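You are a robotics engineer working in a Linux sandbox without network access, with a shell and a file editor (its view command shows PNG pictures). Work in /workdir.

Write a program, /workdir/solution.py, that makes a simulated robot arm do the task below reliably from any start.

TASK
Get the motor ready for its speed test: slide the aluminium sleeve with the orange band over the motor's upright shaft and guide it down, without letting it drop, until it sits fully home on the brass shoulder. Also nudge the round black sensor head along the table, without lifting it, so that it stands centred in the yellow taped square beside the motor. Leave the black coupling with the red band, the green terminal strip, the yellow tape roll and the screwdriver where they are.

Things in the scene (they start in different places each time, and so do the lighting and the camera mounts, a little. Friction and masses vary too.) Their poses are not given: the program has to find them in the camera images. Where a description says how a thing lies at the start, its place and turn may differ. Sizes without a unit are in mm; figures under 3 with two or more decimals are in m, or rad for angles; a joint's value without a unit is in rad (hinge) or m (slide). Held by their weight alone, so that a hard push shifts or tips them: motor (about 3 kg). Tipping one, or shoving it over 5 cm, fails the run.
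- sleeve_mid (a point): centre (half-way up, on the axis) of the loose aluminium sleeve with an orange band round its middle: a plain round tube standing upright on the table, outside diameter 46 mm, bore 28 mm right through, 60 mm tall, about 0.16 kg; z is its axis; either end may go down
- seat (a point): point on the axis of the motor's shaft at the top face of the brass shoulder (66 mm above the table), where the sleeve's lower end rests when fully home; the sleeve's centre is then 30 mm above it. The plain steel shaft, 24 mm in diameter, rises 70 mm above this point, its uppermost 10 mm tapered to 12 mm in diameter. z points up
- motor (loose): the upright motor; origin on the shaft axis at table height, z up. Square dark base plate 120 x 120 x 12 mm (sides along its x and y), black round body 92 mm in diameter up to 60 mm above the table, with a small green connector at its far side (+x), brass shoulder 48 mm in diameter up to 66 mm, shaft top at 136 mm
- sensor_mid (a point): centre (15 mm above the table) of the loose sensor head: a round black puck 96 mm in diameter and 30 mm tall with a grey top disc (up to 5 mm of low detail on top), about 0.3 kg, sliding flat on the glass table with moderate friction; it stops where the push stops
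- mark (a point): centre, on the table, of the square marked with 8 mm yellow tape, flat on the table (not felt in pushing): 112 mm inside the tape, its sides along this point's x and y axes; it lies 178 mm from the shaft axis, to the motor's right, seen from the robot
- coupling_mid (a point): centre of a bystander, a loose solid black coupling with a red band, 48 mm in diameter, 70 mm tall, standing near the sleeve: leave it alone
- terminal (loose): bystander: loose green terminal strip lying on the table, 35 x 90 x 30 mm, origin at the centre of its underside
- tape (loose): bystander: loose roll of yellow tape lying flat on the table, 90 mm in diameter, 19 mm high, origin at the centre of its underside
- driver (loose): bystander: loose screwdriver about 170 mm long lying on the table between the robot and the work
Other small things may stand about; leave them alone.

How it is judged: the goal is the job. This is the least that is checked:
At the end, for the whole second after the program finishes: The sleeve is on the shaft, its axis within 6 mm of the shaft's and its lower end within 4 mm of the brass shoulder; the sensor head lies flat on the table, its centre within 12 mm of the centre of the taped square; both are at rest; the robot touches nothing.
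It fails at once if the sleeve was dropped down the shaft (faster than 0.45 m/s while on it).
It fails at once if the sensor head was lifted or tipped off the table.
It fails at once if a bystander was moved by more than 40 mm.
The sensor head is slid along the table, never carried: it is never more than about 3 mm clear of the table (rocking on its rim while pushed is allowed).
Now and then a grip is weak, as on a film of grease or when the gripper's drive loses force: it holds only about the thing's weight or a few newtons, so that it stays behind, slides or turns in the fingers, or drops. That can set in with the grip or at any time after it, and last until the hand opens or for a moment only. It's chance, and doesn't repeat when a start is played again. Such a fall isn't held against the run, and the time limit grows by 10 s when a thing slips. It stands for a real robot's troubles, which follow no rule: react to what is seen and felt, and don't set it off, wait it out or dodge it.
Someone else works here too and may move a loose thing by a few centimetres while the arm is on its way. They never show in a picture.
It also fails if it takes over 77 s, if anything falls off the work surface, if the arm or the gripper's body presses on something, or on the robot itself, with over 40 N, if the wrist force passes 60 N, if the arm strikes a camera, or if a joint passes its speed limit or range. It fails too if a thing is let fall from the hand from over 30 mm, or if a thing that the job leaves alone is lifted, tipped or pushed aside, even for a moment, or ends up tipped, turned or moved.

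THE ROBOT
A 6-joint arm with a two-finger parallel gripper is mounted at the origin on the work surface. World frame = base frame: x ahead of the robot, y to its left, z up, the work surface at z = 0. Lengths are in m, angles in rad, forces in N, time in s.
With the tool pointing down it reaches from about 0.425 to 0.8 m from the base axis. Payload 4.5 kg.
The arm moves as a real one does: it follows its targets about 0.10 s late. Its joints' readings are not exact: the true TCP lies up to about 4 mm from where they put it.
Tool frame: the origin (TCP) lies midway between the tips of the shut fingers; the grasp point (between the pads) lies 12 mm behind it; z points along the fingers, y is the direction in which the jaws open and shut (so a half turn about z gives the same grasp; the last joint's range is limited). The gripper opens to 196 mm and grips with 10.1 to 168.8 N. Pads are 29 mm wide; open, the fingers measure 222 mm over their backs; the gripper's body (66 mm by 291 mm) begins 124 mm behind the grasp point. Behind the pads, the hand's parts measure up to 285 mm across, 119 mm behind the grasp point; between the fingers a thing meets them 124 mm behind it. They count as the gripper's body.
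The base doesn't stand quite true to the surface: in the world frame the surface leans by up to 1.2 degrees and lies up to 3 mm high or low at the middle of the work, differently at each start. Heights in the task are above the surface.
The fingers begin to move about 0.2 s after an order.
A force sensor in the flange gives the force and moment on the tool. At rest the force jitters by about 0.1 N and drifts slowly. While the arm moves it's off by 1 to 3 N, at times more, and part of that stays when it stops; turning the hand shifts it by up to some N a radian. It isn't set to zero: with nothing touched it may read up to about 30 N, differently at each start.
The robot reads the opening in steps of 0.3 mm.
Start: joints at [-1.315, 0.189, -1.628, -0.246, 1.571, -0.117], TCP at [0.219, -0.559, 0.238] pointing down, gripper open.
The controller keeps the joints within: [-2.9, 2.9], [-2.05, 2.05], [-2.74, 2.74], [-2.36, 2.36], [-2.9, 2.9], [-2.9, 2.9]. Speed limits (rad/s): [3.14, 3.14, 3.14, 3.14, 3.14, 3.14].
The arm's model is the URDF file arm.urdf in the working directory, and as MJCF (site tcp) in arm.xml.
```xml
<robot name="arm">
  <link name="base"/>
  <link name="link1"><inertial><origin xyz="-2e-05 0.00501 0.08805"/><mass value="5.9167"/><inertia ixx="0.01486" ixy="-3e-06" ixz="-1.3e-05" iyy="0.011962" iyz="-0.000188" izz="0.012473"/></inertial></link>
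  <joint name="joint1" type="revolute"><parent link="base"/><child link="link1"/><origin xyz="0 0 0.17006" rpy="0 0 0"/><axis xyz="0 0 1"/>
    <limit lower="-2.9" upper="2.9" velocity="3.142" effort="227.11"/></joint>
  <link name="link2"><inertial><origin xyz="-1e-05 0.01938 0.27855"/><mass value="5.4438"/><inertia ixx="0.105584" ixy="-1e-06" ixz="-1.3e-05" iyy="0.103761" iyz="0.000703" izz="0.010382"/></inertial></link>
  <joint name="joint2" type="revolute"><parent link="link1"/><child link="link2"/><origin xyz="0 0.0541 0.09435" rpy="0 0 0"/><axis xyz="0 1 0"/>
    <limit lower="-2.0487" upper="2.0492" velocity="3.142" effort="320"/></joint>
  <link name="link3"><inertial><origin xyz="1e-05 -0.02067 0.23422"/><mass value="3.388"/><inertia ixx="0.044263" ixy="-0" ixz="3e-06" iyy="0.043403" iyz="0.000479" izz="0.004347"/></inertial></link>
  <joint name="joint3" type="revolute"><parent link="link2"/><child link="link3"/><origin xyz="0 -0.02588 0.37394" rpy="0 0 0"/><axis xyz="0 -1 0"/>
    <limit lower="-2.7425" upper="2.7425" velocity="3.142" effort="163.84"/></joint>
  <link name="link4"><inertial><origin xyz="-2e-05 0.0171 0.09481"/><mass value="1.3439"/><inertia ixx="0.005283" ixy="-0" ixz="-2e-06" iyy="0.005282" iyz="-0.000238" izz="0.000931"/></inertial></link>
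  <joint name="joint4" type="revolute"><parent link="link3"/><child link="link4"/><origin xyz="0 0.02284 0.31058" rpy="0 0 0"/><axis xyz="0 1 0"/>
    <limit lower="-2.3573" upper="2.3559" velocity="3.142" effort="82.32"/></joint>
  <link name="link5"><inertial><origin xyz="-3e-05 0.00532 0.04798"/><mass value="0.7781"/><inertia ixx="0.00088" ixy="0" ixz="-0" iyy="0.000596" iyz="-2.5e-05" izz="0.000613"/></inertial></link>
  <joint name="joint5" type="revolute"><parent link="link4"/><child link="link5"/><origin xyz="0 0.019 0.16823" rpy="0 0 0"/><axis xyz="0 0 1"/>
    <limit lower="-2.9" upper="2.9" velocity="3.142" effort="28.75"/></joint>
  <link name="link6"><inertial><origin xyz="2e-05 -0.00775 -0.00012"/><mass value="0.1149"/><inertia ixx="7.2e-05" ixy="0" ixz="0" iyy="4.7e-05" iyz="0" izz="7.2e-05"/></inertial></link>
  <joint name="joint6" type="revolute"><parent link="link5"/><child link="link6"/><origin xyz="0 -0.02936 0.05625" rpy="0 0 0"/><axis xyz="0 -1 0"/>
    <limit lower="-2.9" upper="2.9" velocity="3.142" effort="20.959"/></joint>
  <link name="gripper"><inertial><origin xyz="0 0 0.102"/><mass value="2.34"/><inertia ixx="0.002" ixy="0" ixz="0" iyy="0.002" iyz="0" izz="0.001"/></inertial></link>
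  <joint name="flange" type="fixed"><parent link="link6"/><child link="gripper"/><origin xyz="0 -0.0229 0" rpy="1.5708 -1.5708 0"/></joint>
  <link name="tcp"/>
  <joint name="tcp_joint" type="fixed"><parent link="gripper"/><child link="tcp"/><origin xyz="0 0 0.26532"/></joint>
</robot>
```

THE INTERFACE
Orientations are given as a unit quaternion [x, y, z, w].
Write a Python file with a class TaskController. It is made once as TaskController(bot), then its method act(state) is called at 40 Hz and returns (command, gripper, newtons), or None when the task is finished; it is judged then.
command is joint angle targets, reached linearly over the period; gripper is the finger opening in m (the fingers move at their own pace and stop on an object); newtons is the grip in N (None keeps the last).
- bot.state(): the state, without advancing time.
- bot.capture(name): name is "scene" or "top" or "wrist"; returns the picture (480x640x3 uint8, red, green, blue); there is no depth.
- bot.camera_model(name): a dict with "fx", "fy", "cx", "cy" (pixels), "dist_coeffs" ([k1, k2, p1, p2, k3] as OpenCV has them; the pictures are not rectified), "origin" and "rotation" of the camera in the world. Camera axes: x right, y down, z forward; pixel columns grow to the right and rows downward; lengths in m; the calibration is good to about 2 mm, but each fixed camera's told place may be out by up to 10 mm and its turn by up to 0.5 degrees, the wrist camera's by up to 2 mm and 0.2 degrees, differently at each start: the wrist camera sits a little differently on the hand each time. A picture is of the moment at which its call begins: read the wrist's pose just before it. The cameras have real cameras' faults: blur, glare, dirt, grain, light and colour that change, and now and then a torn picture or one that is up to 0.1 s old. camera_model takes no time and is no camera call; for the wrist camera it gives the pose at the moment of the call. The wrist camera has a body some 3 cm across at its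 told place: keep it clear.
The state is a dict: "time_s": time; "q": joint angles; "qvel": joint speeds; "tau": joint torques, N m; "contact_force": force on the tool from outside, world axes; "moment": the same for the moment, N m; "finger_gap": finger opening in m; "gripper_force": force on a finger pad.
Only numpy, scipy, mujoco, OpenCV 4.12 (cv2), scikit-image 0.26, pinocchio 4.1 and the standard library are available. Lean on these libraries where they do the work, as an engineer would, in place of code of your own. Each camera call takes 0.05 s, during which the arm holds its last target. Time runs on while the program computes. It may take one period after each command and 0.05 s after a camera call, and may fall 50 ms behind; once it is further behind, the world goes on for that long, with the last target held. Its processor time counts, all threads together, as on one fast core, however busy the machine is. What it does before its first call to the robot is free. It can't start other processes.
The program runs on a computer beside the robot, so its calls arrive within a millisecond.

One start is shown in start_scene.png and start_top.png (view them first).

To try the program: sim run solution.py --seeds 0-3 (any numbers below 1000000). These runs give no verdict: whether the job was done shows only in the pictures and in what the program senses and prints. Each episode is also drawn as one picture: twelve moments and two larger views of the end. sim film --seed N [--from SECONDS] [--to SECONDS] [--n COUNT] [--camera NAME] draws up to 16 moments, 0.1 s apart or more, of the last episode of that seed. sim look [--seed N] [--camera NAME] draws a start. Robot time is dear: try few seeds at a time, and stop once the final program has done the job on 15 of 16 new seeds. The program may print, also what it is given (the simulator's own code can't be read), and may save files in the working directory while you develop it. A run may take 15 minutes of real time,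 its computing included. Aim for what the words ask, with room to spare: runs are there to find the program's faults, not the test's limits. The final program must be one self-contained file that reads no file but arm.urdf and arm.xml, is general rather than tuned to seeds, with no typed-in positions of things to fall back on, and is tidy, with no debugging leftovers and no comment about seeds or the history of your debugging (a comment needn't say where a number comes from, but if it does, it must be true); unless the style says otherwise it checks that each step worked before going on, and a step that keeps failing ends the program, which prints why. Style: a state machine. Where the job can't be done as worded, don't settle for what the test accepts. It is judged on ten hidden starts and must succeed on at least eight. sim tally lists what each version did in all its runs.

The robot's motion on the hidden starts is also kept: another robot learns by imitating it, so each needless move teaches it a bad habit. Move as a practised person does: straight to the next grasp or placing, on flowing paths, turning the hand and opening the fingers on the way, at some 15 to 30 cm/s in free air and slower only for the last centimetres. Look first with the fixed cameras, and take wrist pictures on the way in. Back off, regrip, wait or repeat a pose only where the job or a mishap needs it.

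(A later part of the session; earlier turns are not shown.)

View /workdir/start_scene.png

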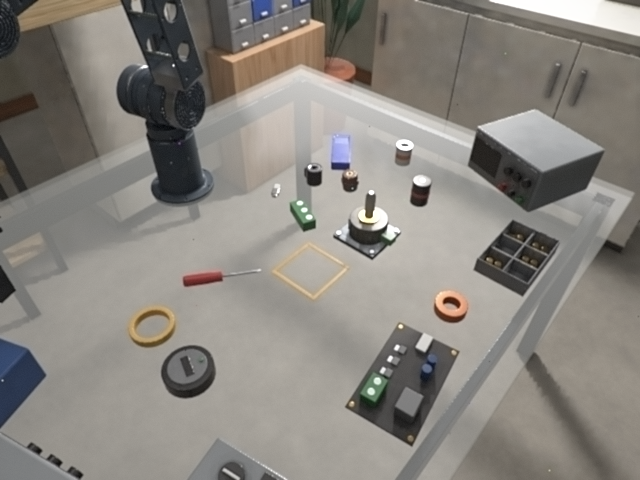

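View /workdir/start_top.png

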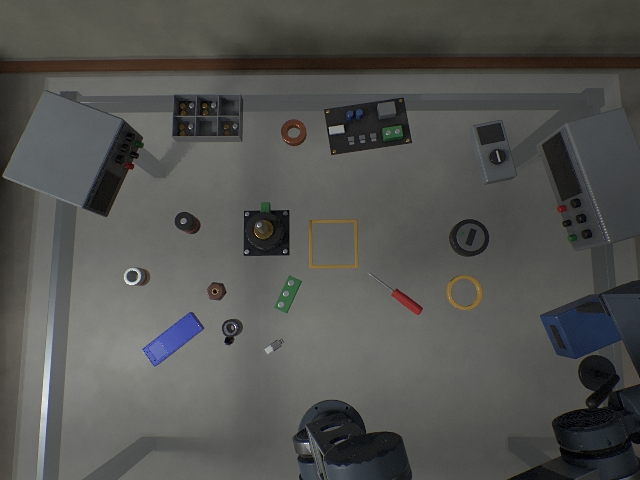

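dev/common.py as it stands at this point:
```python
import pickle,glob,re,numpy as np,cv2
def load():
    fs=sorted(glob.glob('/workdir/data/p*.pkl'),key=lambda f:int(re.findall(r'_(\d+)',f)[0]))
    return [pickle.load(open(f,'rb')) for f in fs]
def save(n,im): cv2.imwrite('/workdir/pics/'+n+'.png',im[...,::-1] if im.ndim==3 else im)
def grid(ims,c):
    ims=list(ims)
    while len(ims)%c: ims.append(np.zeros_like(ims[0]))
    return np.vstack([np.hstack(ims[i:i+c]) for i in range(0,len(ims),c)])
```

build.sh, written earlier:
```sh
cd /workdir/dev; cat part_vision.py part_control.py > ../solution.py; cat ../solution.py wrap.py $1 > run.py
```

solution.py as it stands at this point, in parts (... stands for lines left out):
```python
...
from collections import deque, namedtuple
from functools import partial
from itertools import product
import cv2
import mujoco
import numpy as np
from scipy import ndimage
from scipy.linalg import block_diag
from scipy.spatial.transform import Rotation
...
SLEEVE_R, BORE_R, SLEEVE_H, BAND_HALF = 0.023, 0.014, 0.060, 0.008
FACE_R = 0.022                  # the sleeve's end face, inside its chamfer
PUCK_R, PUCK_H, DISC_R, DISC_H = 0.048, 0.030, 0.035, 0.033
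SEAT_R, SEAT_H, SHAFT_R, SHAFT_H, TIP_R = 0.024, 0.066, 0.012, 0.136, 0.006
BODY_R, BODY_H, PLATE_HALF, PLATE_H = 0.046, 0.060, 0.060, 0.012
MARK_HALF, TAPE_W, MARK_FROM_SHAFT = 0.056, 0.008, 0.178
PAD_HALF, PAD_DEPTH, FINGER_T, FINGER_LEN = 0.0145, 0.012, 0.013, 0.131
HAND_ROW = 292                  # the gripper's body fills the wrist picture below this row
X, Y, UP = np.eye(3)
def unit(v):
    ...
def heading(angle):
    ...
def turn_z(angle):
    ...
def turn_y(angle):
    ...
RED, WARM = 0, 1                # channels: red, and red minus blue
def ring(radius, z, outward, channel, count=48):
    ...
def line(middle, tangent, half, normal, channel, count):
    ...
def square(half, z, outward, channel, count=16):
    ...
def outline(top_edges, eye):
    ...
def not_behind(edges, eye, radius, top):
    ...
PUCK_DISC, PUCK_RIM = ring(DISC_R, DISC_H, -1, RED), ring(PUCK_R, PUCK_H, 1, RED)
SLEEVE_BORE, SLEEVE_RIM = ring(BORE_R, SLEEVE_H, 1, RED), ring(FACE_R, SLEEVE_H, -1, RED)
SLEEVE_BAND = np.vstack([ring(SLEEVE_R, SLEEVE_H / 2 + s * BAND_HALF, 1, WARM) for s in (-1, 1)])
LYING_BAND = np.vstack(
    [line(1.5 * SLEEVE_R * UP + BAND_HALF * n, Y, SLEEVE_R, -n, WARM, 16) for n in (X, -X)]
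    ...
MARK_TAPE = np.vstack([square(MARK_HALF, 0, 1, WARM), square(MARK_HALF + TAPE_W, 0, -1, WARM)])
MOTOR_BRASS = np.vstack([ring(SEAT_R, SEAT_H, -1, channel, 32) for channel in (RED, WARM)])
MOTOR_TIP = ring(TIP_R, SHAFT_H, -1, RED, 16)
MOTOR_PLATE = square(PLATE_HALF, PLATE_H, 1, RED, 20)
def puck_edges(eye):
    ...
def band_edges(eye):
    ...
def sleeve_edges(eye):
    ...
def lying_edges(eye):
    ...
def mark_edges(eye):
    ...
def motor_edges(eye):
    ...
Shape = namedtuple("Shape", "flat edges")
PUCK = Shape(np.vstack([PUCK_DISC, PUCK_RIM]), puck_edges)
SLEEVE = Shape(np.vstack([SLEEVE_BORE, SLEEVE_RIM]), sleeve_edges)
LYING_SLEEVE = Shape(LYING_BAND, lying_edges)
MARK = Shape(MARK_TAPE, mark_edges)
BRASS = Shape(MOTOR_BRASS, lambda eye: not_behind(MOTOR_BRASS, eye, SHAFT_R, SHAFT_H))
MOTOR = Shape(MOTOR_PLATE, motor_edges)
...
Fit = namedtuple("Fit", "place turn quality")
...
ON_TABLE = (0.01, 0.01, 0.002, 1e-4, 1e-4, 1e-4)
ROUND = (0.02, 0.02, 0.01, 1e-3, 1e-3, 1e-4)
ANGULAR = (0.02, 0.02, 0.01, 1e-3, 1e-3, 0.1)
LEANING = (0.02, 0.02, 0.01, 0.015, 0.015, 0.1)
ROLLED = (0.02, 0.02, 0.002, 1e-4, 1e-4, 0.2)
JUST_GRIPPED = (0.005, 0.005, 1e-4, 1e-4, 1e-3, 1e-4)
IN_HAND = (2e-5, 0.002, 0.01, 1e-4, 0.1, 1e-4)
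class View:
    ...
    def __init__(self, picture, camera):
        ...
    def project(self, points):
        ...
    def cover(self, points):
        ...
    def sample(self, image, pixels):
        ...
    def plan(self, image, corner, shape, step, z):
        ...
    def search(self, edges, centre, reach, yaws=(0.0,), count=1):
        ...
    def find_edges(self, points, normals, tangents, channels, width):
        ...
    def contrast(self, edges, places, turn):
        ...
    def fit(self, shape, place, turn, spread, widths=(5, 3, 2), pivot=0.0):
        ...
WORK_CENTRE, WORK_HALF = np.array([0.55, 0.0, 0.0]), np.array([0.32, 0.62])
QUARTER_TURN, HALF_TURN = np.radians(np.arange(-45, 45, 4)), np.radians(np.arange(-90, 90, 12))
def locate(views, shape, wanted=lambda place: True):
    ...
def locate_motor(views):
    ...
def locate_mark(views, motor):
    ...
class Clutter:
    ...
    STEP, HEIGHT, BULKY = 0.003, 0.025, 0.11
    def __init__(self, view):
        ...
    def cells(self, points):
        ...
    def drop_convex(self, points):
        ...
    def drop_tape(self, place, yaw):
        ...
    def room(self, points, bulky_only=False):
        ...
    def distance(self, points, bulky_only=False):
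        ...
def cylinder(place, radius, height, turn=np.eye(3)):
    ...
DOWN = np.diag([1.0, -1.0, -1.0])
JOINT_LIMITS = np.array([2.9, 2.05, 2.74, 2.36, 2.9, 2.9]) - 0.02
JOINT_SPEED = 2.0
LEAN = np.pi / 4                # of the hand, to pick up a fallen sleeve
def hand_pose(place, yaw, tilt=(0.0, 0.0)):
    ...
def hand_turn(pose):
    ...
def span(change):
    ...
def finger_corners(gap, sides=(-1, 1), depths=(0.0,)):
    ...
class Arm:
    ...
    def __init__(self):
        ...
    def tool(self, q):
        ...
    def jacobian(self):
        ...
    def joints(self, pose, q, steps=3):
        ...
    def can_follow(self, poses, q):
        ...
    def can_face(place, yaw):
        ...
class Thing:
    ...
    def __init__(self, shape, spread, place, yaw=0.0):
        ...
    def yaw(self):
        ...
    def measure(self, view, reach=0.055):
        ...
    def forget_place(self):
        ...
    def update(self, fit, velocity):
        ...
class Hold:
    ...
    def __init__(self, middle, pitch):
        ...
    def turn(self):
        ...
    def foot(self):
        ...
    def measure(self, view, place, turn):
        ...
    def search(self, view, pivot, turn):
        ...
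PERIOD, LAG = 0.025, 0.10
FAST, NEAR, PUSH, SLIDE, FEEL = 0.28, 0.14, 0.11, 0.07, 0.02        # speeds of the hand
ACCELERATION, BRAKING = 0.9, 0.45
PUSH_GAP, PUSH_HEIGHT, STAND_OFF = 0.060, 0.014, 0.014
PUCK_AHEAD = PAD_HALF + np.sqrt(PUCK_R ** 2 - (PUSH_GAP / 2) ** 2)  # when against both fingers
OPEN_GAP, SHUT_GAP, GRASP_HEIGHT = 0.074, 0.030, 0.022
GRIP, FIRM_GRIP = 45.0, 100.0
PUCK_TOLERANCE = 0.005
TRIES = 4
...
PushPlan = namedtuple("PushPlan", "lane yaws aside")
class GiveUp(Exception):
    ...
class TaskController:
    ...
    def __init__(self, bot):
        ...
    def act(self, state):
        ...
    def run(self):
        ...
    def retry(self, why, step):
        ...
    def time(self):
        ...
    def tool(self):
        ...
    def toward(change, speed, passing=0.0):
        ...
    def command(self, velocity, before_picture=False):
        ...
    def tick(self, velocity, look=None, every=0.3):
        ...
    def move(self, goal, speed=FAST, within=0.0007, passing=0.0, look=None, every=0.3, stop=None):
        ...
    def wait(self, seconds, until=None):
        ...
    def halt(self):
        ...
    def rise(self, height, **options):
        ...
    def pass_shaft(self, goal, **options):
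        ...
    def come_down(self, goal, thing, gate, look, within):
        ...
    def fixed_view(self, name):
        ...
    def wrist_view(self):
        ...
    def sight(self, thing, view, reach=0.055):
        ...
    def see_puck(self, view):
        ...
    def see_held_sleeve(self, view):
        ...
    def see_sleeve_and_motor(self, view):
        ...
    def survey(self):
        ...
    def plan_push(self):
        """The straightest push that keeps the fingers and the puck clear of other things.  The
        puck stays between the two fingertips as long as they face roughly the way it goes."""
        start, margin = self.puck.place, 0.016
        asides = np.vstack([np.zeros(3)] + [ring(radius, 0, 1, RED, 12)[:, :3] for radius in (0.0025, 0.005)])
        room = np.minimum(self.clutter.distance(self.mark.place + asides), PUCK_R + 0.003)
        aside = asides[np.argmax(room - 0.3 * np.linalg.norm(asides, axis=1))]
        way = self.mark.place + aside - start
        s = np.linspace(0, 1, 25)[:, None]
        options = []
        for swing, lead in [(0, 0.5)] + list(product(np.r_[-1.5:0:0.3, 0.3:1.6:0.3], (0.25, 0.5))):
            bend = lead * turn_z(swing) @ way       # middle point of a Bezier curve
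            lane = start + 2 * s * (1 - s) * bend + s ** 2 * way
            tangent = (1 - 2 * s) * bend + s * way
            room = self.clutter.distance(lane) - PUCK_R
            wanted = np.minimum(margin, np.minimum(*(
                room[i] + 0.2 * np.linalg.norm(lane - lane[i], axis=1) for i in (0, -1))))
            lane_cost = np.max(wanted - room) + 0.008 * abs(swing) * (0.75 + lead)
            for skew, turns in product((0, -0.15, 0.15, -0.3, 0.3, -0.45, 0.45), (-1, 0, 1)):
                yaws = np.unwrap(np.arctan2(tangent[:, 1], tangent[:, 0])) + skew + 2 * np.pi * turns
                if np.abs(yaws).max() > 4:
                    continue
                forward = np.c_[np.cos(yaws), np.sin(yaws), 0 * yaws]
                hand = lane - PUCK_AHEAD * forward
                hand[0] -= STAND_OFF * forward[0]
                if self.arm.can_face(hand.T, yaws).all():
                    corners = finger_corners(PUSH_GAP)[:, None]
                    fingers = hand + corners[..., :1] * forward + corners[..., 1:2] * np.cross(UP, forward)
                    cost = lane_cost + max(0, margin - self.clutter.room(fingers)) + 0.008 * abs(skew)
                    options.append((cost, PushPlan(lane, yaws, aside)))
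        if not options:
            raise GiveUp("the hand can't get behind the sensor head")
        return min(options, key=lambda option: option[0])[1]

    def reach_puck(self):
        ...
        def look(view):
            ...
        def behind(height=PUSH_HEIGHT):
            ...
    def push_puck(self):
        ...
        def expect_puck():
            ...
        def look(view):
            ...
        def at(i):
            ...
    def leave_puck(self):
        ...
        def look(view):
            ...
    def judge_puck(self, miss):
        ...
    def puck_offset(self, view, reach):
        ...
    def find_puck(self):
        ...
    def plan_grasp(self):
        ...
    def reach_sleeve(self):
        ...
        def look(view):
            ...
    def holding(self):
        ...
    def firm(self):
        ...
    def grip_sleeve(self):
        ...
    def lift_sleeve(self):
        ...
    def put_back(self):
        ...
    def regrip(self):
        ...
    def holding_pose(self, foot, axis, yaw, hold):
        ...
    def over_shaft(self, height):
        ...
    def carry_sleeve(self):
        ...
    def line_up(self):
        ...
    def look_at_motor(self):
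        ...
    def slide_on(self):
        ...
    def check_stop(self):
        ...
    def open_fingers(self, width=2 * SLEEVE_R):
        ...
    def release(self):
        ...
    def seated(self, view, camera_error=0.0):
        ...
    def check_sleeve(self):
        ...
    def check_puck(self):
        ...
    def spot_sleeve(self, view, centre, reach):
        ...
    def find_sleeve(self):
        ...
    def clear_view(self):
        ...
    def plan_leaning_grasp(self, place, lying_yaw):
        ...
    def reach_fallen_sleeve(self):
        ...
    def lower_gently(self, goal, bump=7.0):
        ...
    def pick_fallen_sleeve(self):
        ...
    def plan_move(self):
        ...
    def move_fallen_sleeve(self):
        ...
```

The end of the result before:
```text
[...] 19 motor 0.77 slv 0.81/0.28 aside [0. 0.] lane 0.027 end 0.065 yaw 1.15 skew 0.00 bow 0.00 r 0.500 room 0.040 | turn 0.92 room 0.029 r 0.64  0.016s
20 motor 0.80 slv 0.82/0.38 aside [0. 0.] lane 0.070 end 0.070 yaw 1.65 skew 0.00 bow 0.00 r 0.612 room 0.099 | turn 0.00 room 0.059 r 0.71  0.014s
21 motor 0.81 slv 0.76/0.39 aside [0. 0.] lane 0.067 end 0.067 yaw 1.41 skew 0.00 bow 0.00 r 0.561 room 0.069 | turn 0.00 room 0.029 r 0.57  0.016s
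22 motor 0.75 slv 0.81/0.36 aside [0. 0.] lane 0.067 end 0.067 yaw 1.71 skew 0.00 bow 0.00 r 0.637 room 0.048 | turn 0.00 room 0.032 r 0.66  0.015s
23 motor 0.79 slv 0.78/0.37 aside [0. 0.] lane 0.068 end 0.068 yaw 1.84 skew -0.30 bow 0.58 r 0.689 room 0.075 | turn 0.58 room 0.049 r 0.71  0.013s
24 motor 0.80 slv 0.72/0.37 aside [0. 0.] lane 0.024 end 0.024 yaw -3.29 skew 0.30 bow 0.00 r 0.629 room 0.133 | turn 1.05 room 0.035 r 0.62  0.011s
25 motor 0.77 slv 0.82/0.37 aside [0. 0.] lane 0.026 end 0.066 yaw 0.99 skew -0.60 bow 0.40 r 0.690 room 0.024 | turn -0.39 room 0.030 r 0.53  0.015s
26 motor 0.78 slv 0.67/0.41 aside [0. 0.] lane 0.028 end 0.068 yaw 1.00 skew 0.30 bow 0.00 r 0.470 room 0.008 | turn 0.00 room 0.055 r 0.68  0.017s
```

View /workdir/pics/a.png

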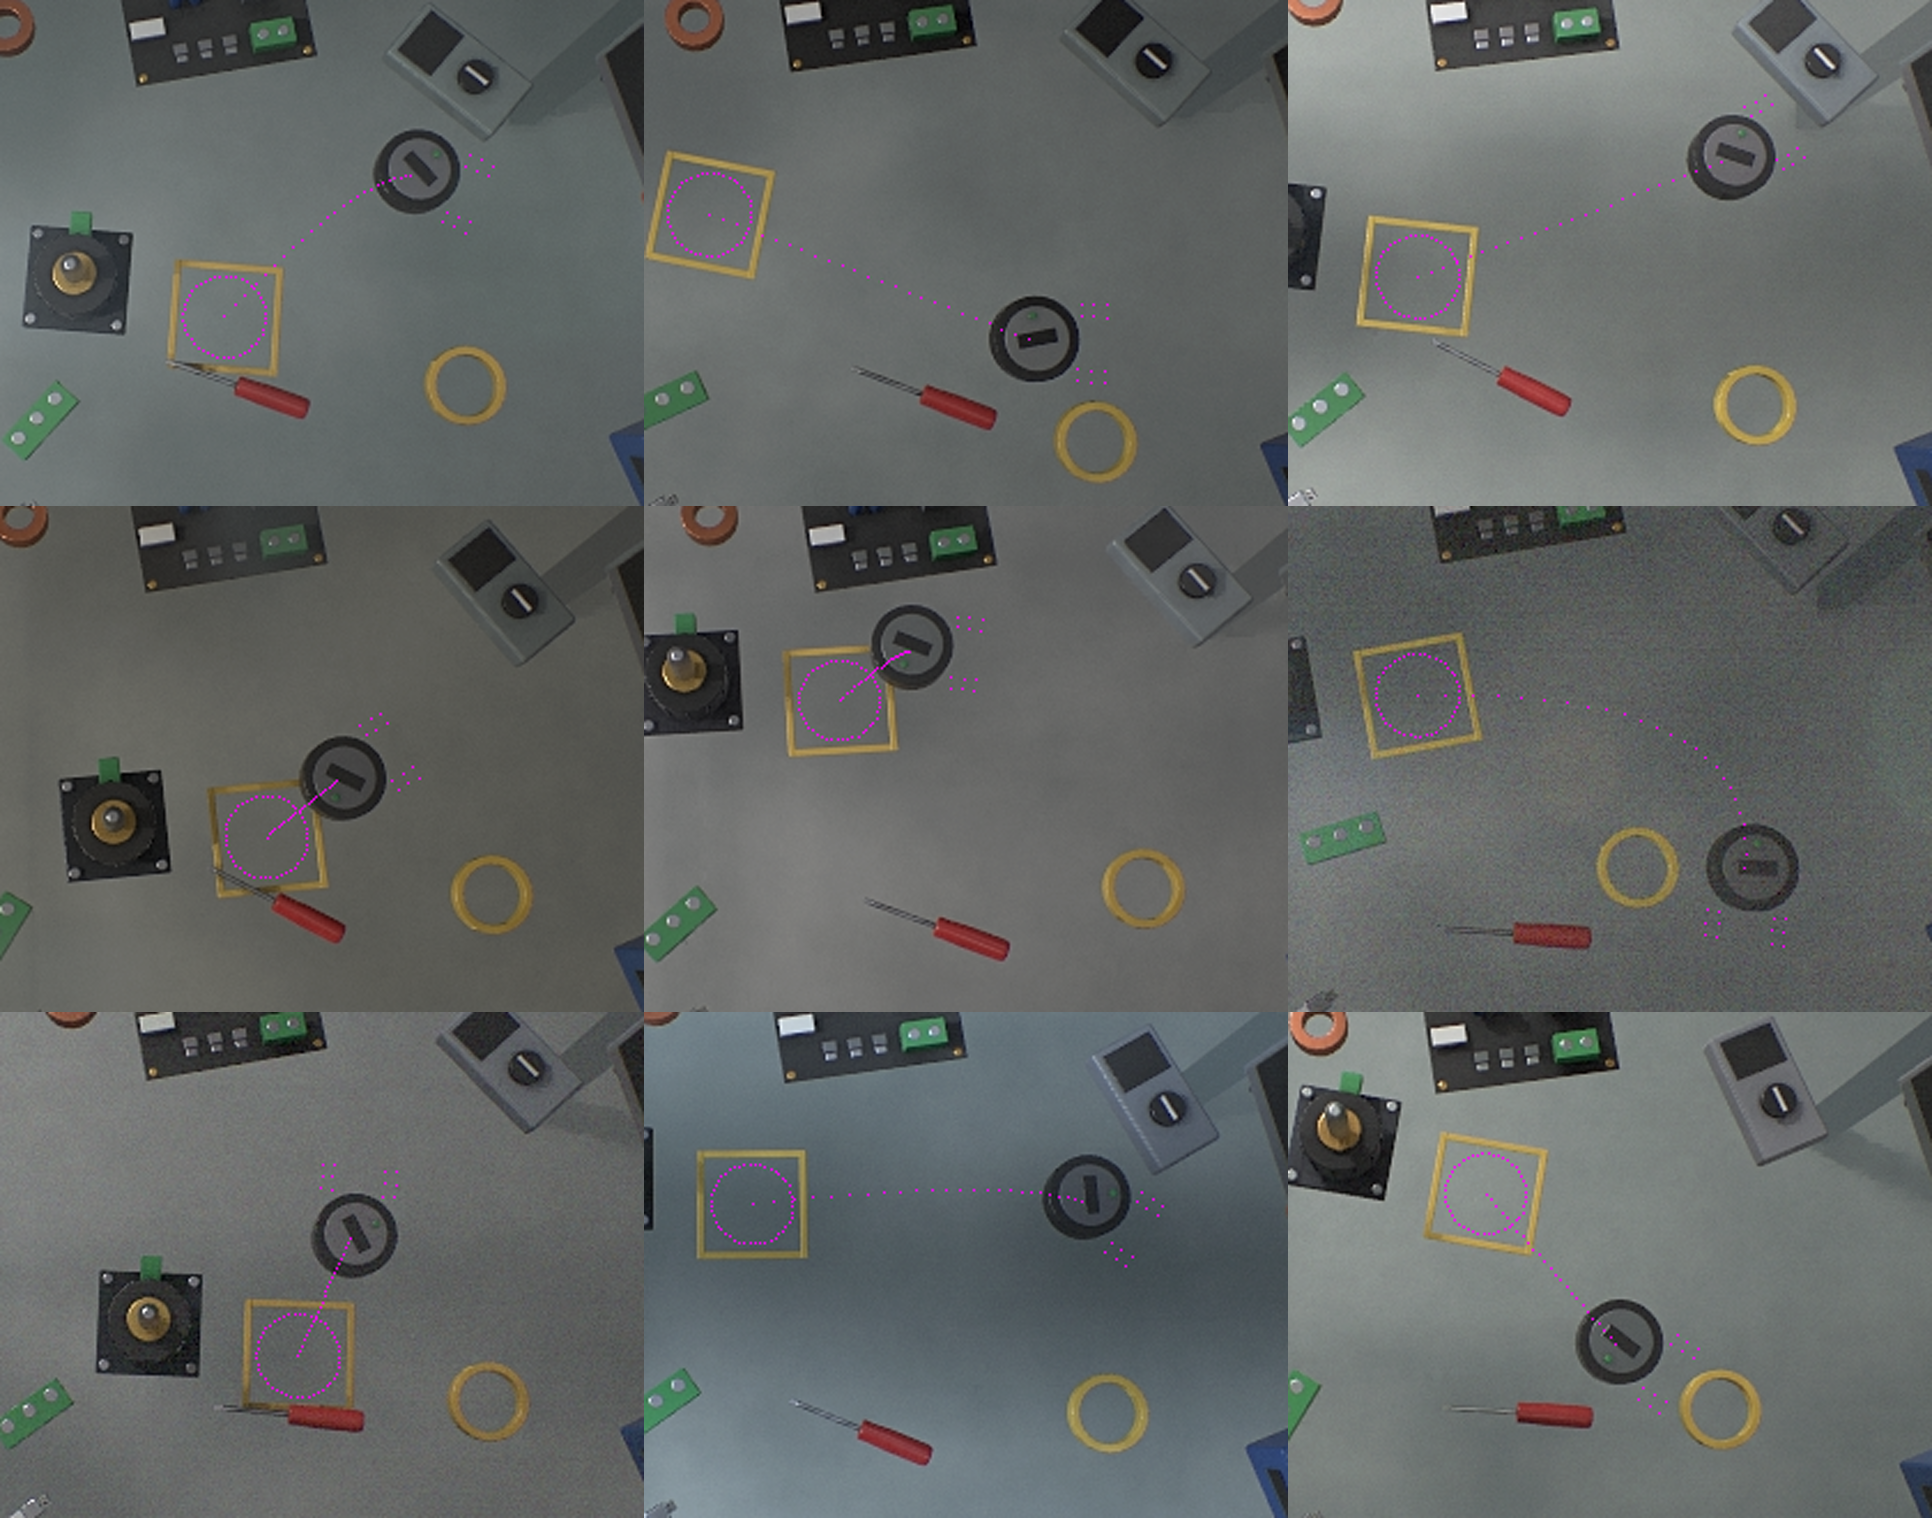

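```bash
cd /workdir/dev; sed -i 's/lane_cost = np.max(wanted - room) + /lane_cost = np.max(wanted - room, initial=0) + /' part_control.py; sh build.sh; OMP_NUM_THREADS=1 python t10.py | awk '{print $1,$14,$15,$16,$17,$18,$19,$20,$23}' | grep -v "skew -*0.00 bow -*0.00"; cd ..; for s in $(seq 100 119); do echo $s $(sim look --seed $s --camera top); done > dev/looks.txt; cd dev; python - <<'E'
from common import *
D=load()[16:]
f=lambda im:cv2.resize(cv2.Laplacian(cv2.GaussianBlur(im.mean(2),(0,0),3),-1)[150:330,120:520],None,fx=.5,fy=.5).ravel()
L=[(l.split()[0],f(cv2.imread(l.split()[-1]))) for l in open('looks.txt')]
for i in (3,11,13,15): print(i,max((np.corrcoef(f(D[i]['top'][1][0]),x)[0,1],s) for s,x in L))
E
```

```text
3 1.14 skew -1.05 bow 0.78 r 0.697 |
4 1.50 skew 0.30 bow 0.00 r 0.520 |
6 2.27 skew -0.15 bow 0.00 r 0.732 |
9 2.11 skew 0.15 bow 0.00 r 0.775 |
10 0.82 skew -0.30 bow 0.40 r 0.480 |
11 2.06 skew -0.15 bow 0.00 r 0.599 |
13 1.44 skew -0.75 bow 0.40 r 0.672 |
15 0.16 skew -0.90 bow 1.42 r 0.455 |
24 -3.29 skew 0.30 bow 0.00 r 0.629 |
25 0.99 skew -0.60 bow 0.40 r 0.690 |
26 1.00 skew 0.30 bow 0.00 r 0.470 |
3 (np.float64(1.0), '102')
11 (np.float64(1.0), '111')
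13 (np.float64(0.9999999999999998), '113')
15 (np.float64(1.0), '115')
```

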